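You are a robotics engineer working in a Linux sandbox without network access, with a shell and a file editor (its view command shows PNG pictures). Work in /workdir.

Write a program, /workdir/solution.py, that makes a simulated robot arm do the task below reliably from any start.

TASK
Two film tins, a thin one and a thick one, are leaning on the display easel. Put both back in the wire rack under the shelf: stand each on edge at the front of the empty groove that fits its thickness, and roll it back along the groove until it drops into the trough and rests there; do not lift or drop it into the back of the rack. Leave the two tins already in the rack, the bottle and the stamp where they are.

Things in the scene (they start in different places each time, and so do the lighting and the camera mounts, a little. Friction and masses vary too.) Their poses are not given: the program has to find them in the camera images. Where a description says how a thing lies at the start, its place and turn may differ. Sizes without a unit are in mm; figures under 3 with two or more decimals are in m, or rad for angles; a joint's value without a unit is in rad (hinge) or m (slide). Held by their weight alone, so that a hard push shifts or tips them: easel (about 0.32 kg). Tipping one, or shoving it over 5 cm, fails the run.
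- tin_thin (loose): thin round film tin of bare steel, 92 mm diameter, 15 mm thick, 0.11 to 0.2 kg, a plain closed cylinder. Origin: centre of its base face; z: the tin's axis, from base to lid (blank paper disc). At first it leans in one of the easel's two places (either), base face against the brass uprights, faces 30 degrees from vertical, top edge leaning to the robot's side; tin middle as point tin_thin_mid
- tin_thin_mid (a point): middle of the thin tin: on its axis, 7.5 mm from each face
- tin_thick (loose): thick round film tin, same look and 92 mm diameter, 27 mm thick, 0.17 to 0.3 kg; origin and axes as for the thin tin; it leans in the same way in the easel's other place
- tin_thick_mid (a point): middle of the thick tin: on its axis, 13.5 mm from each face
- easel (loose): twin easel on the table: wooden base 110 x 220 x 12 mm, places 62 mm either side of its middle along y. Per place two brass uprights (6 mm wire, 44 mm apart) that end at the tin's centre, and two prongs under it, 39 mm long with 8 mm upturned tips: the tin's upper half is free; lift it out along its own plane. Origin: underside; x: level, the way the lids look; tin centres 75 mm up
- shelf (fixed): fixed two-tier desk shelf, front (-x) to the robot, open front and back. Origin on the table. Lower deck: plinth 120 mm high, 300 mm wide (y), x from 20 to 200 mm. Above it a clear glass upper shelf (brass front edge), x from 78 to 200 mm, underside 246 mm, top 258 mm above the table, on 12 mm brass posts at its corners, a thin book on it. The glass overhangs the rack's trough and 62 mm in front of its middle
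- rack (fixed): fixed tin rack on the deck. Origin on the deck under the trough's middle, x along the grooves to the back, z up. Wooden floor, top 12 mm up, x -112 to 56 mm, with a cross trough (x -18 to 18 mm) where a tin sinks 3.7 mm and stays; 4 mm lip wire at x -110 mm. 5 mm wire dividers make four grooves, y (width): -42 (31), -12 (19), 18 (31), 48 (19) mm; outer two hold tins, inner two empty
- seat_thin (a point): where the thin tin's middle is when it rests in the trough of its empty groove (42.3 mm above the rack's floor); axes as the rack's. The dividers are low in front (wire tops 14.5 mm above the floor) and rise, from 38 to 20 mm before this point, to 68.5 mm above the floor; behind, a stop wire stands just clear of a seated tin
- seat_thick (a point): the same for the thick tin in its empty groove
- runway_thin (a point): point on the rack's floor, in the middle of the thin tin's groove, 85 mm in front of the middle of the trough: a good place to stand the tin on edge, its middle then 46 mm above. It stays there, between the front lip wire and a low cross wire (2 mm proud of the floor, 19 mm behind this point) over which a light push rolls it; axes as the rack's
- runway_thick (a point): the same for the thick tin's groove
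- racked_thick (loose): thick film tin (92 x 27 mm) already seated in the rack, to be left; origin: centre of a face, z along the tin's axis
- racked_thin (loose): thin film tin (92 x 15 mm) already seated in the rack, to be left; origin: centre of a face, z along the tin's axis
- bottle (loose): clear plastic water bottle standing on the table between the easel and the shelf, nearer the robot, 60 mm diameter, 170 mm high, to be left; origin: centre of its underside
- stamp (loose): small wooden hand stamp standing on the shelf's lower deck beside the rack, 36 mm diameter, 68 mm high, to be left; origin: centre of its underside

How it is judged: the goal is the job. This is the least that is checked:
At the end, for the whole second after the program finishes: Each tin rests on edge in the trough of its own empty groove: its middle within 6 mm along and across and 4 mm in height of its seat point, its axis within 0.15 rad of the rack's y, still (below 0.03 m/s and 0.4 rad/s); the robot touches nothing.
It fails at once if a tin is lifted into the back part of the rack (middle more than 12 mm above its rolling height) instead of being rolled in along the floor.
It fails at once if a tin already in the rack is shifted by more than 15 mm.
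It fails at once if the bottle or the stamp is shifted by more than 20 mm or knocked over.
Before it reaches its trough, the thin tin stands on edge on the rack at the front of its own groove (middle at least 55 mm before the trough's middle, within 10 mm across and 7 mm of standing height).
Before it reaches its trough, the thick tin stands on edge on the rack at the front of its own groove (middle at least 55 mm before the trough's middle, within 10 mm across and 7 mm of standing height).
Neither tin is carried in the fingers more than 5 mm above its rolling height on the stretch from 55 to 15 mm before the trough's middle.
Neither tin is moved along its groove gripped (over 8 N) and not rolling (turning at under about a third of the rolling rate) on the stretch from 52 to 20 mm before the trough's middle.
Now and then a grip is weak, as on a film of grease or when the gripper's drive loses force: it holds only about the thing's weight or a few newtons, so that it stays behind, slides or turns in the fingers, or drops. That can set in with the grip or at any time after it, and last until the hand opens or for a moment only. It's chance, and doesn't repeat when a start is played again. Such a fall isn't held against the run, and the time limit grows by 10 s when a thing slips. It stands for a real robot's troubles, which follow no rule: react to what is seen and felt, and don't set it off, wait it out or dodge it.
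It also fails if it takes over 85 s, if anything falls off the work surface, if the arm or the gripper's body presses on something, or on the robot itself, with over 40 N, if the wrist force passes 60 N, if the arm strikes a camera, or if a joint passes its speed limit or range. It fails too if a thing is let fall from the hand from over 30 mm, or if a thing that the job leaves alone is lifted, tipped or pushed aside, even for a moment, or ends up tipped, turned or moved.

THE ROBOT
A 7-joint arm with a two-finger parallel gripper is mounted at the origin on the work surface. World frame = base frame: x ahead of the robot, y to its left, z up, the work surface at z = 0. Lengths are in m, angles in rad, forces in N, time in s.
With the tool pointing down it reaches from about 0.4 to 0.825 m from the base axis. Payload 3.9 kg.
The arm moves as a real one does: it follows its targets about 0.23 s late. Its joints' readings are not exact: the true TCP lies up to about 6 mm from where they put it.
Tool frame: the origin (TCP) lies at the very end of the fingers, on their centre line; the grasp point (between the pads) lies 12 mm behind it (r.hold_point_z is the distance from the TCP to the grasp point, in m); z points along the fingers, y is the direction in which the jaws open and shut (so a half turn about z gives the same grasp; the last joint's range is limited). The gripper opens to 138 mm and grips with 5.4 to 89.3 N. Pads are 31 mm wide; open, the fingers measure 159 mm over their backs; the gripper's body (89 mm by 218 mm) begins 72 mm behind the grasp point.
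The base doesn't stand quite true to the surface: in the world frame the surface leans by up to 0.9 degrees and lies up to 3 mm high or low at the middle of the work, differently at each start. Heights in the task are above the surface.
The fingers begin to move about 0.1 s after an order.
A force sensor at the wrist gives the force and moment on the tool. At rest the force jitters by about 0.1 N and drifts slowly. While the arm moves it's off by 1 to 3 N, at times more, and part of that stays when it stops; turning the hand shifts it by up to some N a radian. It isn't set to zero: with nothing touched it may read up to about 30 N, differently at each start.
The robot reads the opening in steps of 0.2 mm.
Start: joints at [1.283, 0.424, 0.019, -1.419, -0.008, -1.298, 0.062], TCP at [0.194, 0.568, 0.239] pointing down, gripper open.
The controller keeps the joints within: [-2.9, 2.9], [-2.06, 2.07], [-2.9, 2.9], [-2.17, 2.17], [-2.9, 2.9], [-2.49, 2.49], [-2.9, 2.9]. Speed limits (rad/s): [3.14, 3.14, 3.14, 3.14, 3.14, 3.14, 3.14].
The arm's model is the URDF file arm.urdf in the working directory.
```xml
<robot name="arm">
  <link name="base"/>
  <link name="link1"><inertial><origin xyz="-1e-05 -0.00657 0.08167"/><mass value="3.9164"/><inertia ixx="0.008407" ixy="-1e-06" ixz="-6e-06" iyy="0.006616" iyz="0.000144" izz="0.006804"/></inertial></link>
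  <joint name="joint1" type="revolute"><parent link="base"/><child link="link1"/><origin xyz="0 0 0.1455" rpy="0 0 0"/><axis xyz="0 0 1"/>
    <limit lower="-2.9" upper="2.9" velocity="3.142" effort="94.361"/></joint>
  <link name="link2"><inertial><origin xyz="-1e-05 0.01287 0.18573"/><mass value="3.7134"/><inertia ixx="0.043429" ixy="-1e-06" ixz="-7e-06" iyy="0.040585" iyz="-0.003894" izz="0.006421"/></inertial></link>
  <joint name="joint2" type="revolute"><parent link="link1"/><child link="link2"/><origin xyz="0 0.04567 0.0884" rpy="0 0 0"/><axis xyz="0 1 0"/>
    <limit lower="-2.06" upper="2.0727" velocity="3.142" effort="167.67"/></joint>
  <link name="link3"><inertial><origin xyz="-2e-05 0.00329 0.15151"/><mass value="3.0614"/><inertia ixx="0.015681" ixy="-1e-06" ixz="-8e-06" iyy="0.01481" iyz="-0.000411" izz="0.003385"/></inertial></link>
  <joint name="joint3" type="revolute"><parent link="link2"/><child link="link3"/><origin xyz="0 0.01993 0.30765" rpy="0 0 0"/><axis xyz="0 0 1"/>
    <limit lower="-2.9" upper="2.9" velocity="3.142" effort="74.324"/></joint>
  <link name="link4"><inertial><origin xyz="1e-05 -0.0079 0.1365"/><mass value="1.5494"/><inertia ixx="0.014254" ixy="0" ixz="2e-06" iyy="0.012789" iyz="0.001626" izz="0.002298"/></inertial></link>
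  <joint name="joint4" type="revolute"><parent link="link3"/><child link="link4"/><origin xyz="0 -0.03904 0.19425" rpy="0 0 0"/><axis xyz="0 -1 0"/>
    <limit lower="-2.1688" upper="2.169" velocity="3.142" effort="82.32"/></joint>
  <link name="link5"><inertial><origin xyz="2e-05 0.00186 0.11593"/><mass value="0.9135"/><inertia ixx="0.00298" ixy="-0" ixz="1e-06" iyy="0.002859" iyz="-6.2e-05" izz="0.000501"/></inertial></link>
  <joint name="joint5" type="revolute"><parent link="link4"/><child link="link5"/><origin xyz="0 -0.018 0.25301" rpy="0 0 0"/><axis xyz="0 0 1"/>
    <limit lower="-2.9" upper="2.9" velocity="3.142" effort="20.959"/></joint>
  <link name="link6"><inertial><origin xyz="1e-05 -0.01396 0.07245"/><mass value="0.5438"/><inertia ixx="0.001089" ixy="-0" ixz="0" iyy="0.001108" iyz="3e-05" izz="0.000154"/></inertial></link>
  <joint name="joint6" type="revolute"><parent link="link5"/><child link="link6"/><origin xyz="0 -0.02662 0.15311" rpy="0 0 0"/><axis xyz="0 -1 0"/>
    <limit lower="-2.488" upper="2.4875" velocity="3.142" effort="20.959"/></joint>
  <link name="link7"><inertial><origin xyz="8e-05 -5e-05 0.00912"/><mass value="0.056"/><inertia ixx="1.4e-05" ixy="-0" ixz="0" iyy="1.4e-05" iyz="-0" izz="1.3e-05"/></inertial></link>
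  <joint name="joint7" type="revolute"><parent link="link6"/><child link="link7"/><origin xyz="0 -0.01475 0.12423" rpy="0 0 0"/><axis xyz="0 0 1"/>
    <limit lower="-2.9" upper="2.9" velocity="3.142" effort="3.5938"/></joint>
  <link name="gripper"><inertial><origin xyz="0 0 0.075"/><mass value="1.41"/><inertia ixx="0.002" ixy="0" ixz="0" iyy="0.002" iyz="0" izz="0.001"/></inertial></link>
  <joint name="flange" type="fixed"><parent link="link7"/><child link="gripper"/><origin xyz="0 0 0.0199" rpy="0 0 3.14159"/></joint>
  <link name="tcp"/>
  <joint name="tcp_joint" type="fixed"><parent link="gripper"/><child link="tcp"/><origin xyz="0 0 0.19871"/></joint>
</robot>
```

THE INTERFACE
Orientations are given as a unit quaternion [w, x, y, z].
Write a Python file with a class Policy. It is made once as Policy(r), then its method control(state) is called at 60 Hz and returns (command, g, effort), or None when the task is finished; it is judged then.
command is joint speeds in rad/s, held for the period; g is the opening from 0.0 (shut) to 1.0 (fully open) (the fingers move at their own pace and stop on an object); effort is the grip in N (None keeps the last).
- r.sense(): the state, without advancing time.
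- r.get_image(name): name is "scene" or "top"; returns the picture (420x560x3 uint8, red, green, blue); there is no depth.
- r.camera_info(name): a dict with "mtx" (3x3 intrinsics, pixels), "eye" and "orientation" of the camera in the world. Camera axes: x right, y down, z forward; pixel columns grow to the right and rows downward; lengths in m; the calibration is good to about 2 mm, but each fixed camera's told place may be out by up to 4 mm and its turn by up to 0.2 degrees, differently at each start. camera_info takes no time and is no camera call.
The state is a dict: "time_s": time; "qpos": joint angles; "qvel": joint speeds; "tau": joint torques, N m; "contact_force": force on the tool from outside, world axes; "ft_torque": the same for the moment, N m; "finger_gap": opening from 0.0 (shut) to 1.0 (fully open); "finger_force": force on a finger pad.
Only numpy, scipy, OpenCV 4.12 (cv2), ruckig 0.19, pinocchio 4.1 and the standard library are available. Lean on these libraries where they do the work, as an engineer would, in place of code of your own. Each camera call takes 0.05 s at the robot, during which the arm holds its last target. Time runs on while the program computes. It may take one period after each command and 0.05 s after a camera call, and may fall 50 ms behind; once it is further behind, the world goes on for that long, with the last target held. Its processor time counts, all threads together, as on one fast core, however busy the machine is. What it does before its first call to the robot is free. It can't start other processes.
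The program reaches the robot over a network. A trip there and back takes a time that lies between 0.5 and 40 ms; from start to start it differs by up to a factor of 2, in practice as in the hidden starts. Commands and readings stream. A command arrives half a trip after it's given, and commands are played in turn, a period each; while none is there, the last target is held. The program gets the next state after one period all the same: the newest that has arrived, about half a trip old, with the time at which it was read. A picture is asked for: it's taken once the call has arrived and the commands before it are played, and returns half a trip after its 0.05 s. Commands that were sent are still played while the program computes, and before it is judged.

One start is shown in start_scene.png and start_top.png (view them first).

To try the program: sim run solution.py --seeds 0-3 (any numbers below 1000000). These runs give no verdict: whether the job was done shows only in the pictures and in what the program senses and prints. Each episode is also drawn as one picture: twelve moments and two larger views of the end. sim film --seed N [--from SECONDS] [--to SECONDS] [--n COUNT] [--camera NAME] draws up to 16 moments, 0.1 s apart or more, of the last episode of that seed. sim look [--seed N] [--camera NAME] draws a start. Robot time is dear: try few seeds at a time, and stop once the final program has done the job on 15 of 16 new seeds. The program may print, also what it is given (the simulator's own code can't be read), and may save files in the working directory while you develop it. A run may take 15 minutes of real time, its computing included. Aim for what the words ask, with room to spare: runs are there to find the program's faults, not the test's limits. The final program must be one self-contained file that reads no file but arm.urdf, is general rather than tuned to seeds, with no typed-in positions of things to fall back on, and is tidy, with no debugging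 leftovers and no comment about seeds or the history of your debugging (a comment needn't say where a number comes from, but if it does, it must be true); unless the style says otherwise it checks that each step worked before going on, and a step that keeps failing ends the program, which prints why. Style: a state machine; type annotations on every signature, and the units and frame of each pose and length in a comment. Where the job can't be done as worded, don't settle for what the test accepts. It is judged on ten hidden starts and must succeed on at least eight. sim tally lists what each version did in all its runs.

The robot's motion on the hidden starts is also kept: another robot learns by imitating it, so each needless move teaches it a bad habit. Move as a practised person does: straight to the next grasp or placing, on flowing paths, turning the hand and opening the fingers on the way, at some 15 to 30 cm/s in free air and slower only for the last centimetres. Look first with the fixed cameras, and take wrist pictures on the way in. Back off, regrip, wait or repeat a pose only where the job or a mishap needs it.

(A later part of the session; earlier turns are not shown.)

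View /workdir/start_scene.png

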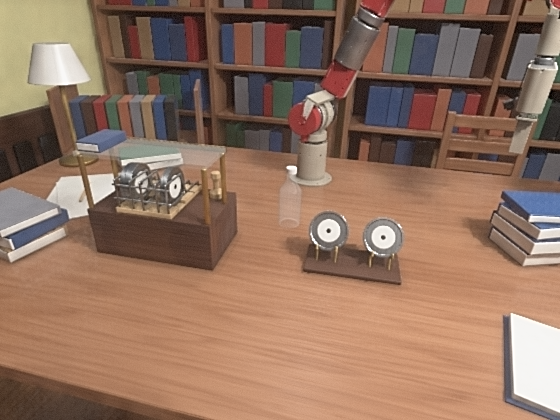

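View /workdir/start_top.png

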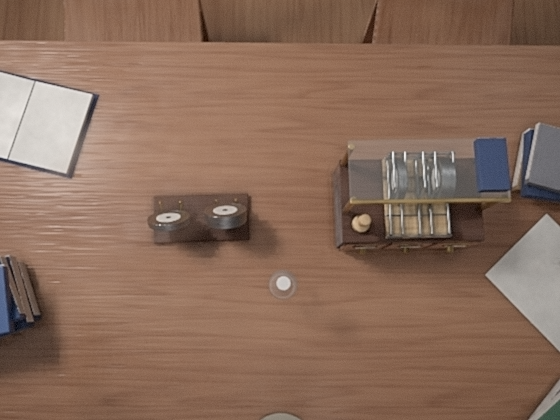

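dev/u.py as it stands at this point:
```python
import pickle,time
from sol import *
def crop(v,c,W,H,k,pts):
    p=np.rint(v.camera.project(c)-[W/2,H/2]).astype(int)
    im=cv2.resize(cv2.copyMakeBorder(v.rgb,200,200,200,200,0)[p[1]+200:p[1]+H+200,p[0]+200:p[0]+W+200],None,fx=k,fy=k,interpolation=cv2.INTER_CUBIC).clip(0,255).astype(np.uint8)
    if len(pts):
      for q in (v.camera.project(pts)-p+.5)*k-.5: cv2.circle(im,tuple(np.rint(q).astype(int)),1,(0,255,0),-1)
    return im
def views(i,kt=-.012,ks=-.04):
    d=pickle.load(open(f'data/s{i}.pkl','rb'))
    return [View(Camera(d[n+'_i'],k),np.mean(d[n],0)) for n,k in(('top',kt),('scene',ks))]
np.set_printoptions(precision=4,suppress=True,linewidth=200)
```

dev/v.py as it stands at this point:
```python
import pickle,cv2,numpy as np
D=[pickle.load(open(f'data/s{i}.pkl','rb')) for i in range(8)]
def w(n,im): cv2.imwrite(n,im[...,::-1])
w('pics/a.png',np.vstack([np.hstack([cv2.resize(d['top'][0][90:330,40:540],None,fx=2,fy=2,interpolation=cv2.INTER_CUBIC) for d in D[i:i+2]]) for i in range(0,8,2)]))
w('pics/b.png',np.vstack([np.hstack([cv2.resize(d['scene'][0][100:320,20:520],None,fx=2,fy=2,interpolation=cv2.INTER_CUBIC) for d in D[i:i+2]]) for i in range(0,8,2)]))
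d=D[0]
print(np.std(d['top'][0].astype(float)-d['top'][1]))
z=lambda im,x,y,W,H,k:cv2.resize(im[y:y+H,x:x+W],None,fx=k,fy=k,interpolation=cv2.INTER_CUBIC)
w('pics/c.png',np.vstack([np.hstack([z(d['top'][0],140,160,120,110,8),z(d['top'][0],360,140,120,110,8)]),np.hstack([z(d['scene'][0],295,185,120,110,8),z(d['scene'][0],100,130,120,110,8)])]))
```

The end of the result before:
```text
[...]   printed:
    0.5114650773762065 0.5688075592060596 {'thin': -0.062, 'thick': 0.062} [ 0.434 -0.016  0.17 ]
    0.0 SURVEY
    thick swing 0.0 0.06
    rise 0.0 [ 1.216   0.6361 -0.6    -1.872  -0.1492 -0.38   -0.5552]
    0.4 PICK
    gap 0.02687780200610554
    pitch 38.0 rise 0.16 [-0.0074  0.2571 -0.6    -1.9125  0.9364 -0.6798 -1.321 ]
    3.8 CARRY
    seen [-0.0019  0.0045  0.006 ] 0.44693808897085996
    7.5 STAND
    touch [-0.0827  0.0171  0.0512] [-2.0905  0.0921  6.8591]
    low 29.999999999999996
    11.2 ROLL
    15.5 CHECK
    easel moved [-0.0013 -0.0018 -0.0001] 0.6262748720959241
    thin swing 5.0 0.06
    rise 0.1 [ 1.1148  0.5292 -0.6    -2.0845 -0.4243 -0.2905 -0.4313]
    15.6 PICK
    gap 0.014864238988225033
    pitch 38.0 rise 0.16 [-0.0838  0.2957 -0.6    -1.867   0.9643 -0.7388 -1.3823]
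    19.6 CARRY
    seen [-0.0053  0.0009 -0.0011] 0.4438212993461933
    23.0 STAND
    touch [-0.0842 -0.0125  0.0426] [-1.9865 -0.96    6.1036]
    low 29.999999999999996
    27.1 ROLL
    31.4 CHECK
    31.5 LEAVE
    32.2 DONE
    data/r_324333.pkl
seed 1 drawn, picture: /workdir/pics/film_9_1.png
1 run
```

```bash
cd /workdir; python3 -c "import matplotlib" ; cat >> dev/u.py <<'E'
def load(n):
    d=pickle.load(open(f'data/run{n}.pkl','rb'));cams=[Camera(d['info'][k],v) for k,v in DISTORTION.items()]
    V=lambda im:[View(c,p) for c,p in zip(cams,im['pics'])]
    rack,_=find_rack(*V(d['I'][0]));return d,V,rack
def plot(panels,t,f='pics/b.png',W=1800,H=210):
    o=[]
    for name,y in panels:
        y=np.asarray(y).reshape(len(t),-1);im=np.full((H,W,3),255,'u1');lo,hi=y.min(),y.max()+1e-9
        fx=lambda t:(60+(t-T0)/(T1-T0)*(W-70));T0,T1=t[0],t[-1];fy=lambda v:H-15-(v-lo)/(hi-lo)*(H-30)
        for s in np.arange(np.ceil(T0),T1): cv2.line(im,(int(fx(s)),0),(int(fx(s)),H),(220,)*3);cv2.putText(im,'%d'%s,(int(fx(s)),H-2),0,.4,(0,0,0))
        for v in np.linspace(lo,hi,5): cv2.line(im,(60,int(fy(v))),(W,int(fy(v))),(220,)*3);cv2.putText(im,'%.2f'%v,(0,int(fy(v))),0,.4,(0,0,0))
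        for k in range(y.shape[1]): cv2.polylines(im,[np.c_[fx(t),fy(y[:,k])].astype('i4')],0,[(0,0,255),(0,160,0),(255,0,0),(0,0,0)][k%4],1,cv2.LINE_AA)
        cv2.putText(im,name,(70,14),0,.5,(0,0,0));o.append(im)
    cv2.imwrite(f,np.vstack(o))
E
cat > dev/p.py <<'E'
from u import *
import sys
d,V,rack=load(sys.argv[1]);a=Arm();t0,t1=map(float,sys.argv[2:4]);L=[l for l in d['L'] if t0<=l[0]['time_s']<=t1]
t=np.array([l[0]['time_s'] for l in L]);ri=np.linalg.inv(rack)
P=np.array([(ri@a.forward(l[0]['qpos']))[:3,3] for l in L])*1e3;C=np.array([(ri@a.forward(l[1]))[:3,3] for l in L])*1e3
g=lambda k:np.array([l[0][k] for l in L]);F=g('contact_force')@rack[:3,:3];M=g('ft_torque')@rack[:3,:3]
plot([('tcp',P-P[0]),('cmd-meas',np.clip(C-P,-8,8)),('F',F-F[0]),('M',M-M[0]),('gap,ff',np.c_[np.minimum(g('finger_gap')*138,65),g('finger_force')])],t)
E
python3 dev/p.py 1 2 32; cat > dev/i.py <<'E'
from u import *
import sys
d,V,rack=load(sys.argv[1]);o=[]
for im in d['I'][1:]:
    o.append(np.vstack([crop(v,im['tool'][:3,3],96,96,4,[]) for v in V(im)]))
cv2.imwrite('pics/a.png',np.vstack([np.hstack(o[:5]),np.hstack(o[5:10])])[...,::-1])
E
python3 dev/i.py 1
```

View /workdir/pics/a.png

View /workdir/pics/b.png

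View /workdir/pics/film_9_1.png

```text
Traceback (most recent call last):
  File "<string>", line 1, in <module>
    import matplotlib
ModuleNotFoundError: No module named 'matplotlib'
```

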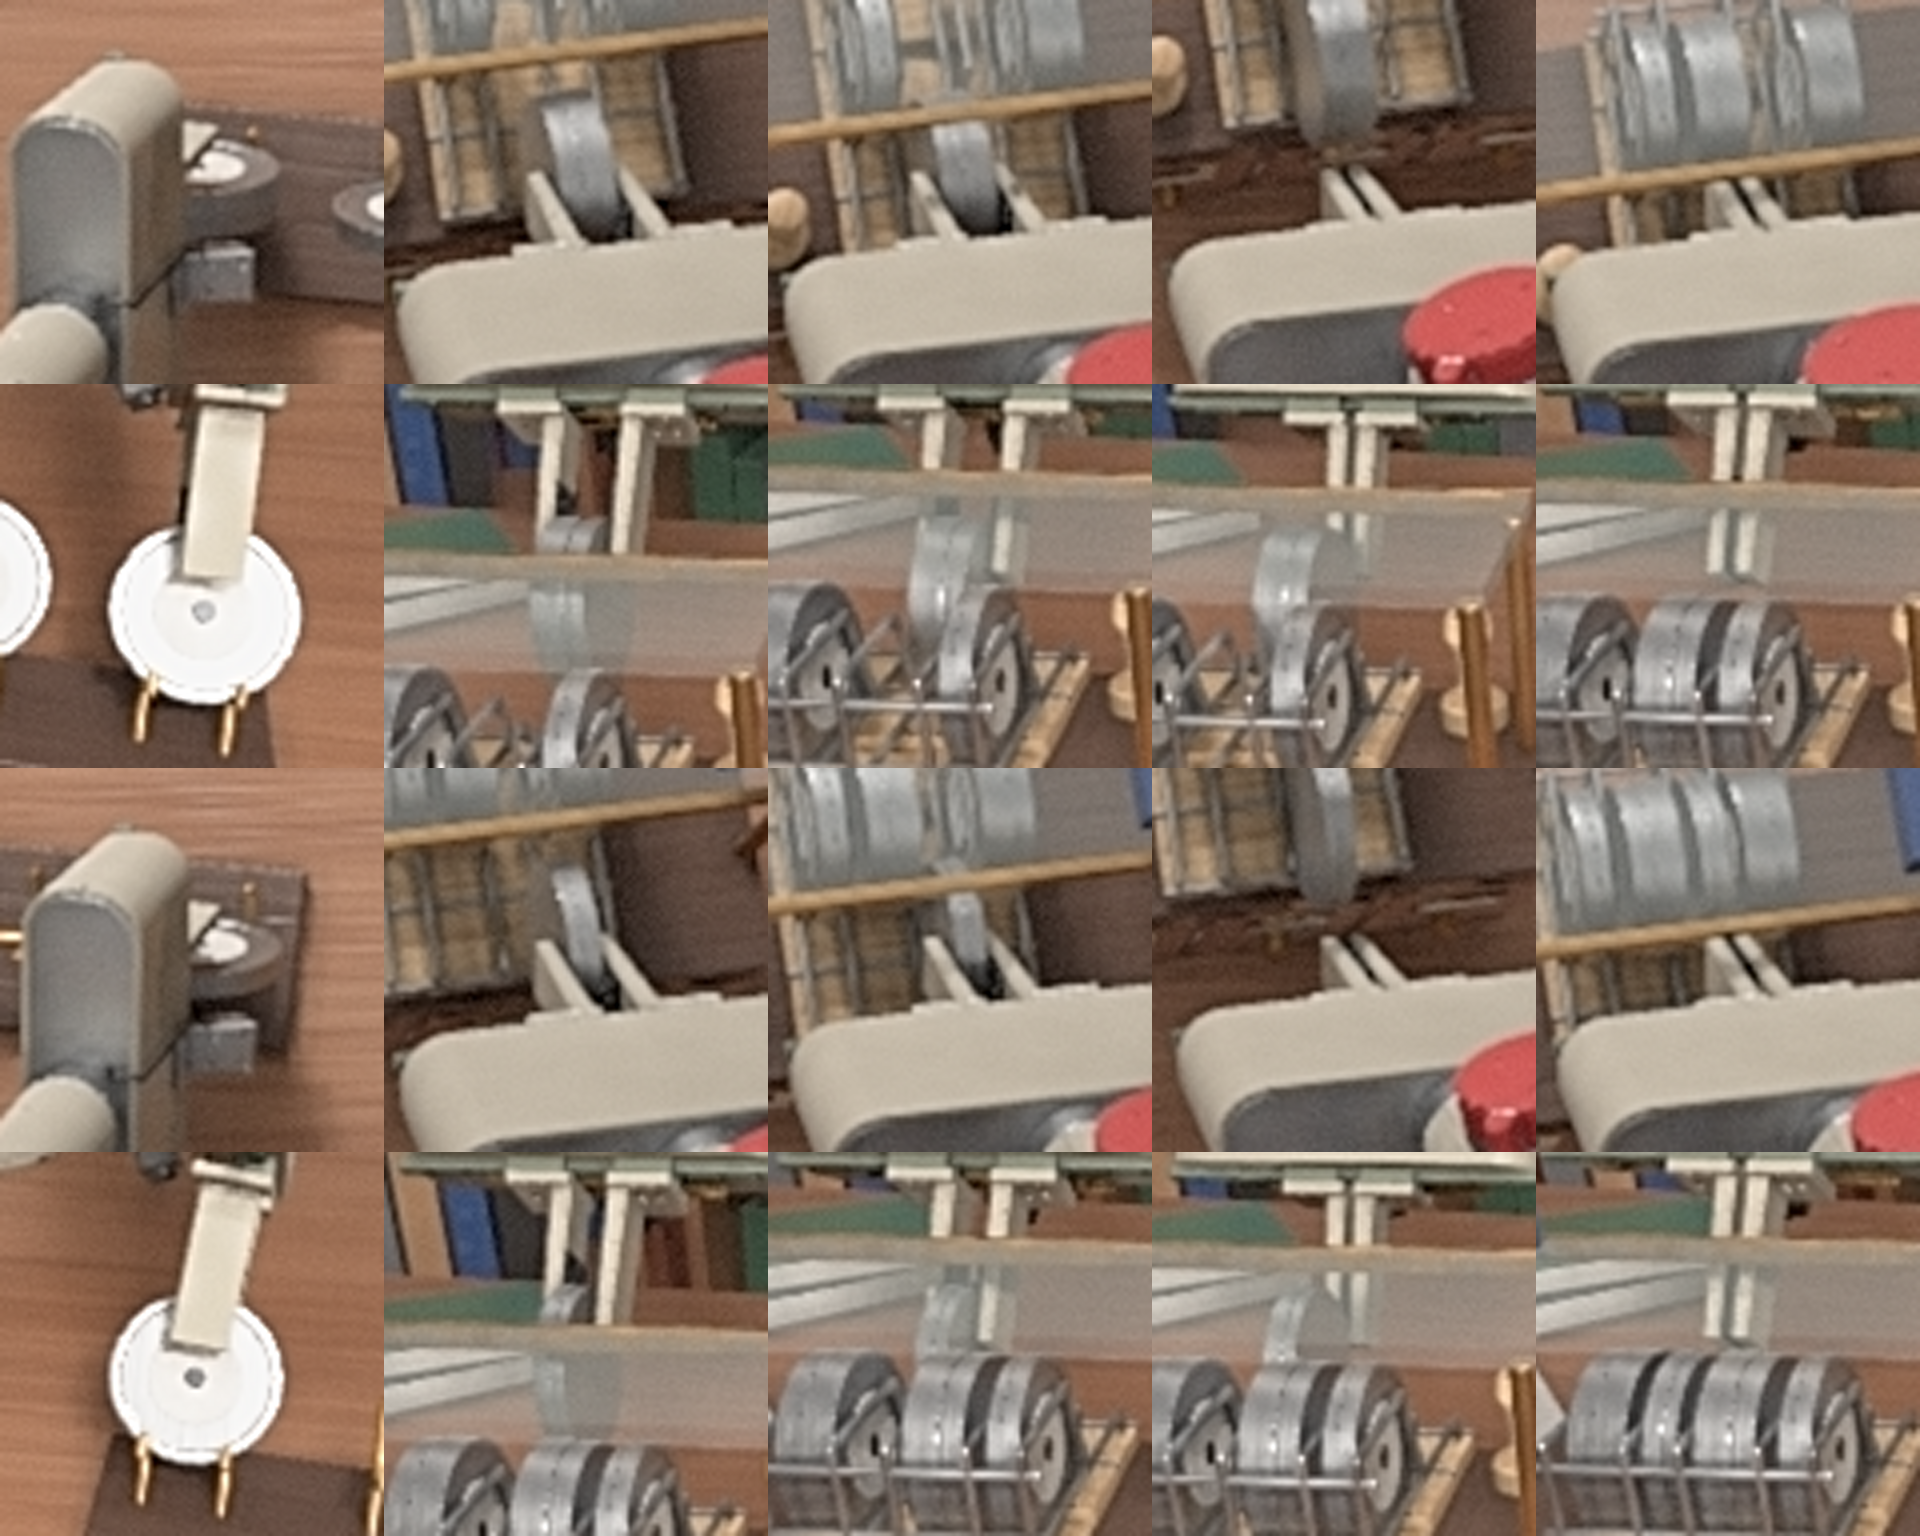

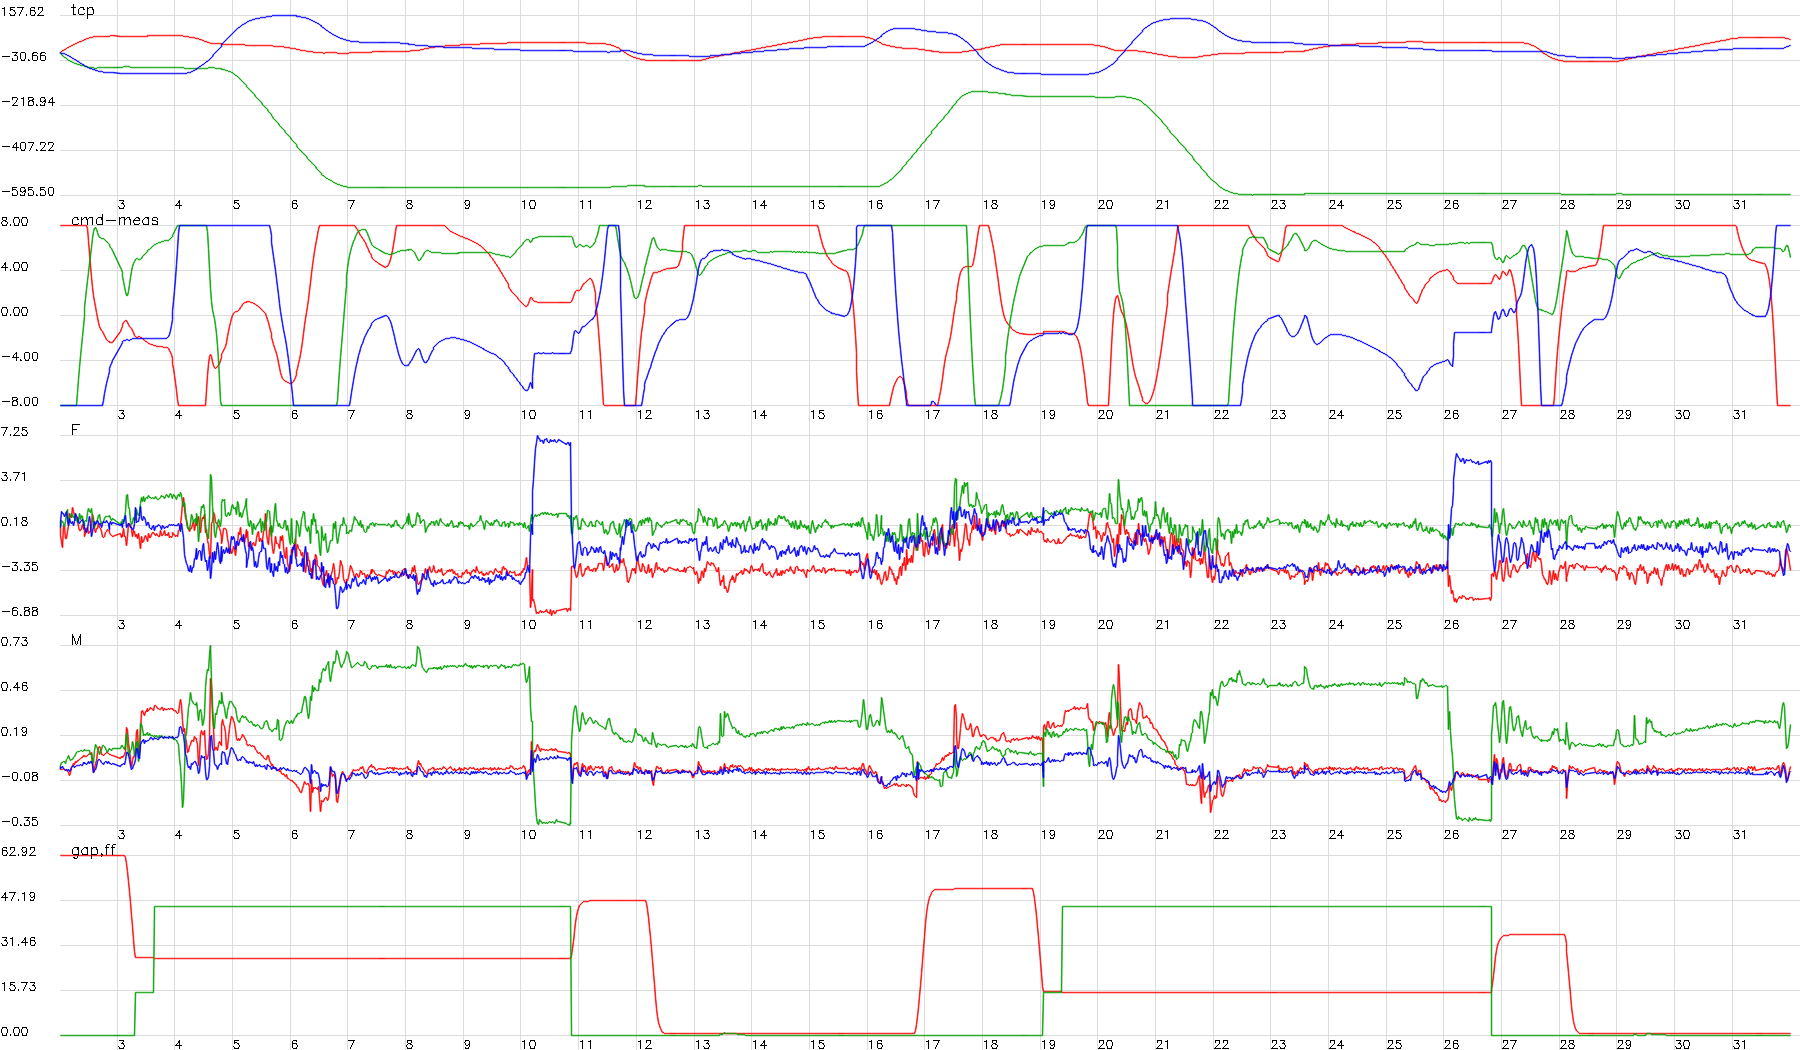

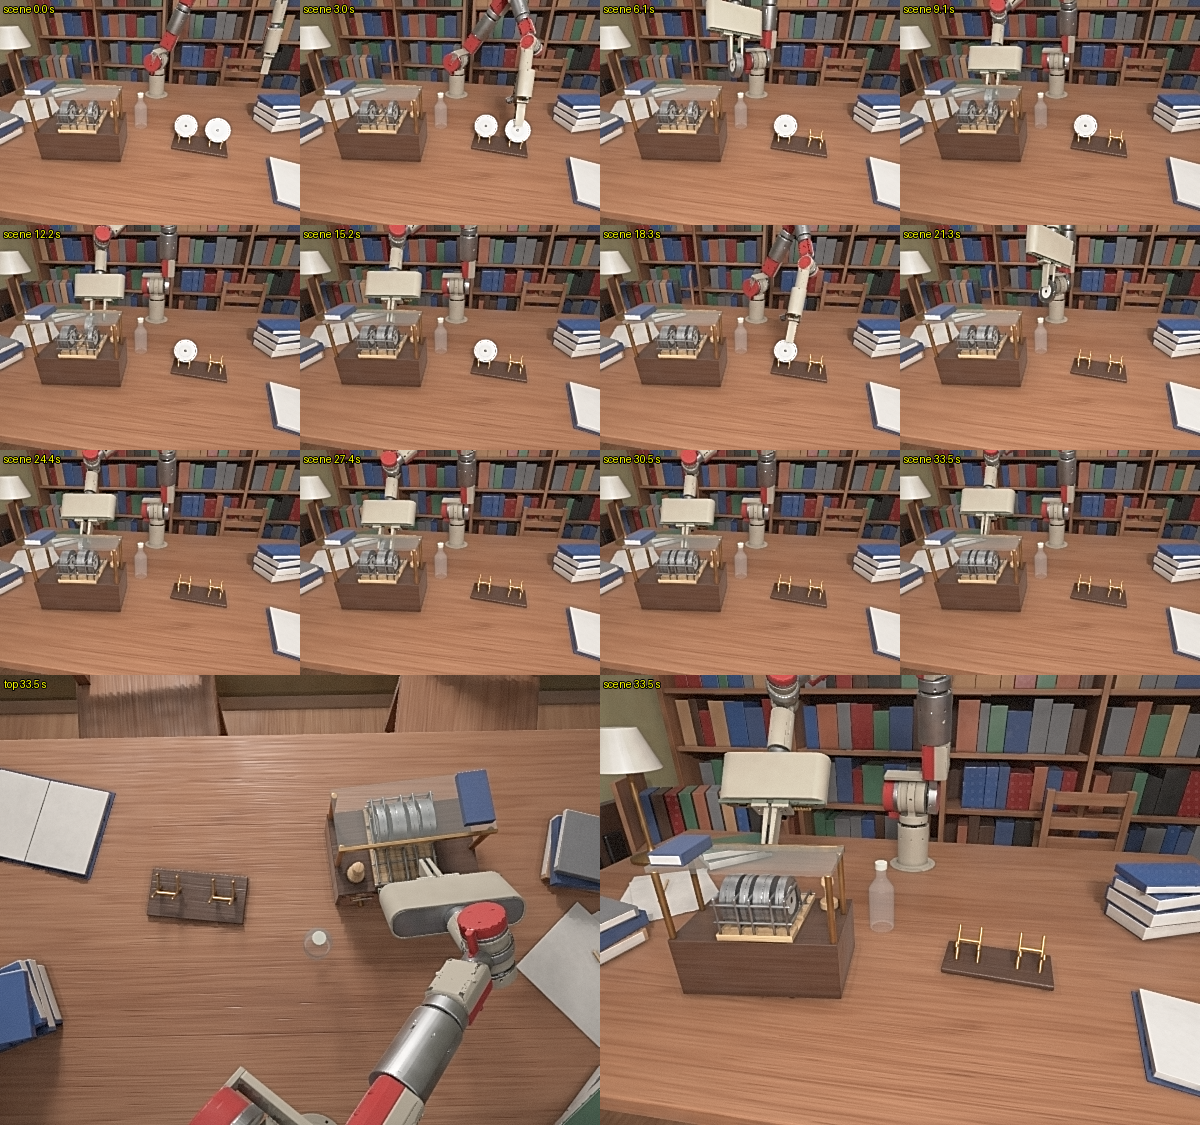

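```bash
cd /workdir; cat > dev/j.py <<'E'
from u import *
import sys
d,V,rack=load(sys.argv[1]);L=d['L'];t=np.array([l[0]['time_s'] for l in L]);q=np.array([l[0]['qpos'] for l in L]);c=np.array([l[1] for l in L])
print(q[0]-[1.283, 0.424, 0.019, -1.419, -0.008, -1.298, 0.062])
m=t<16
plot([('j%d'%(k+1),np.c_[np.clip((c-q)[m,k]*1e3,-20,20),np.clip(np.gradient(q[m,k])*60*230,-20,20)]) for k in range(7)],t[m],H=170)
o=[]
for im in d['I']:
  if im['state']=='STAND' and len(o)<1 or im is d['I'][7]:
    T=im['tool'];h=im['gap']/2
    Ls=[((x,s*(h+y),-.084),(x,s*(h+y),0)) for x in(.0155,) for s in(-1,1) for y in(0,.0105)]+[((.0445,-.109,z),(.0445,.109,z)) for z in(-.0835,-.199)]
    o.append(np.hstack([crop(v,apply(T,[0,0,-.05]),140,130,7,np.r_[apply(T,np.concatenate([line(*l,12)[0] for l in Ls])),apply(T@im['held'],tin_outline(v,T@im['held'],im['kind'])[0])]) for v in V(im)]))
cv2.imwrite('pics/a.png',np.vstack(o)[...,::-1])
E
python3 dev/j.py 1
```

View /workdir/pics/a.png

View /workdir/pics/b.png

```text
[ 0.0043  0.0003  0.007  -0.0008  0.0045  0.0022 -0.0039]
```

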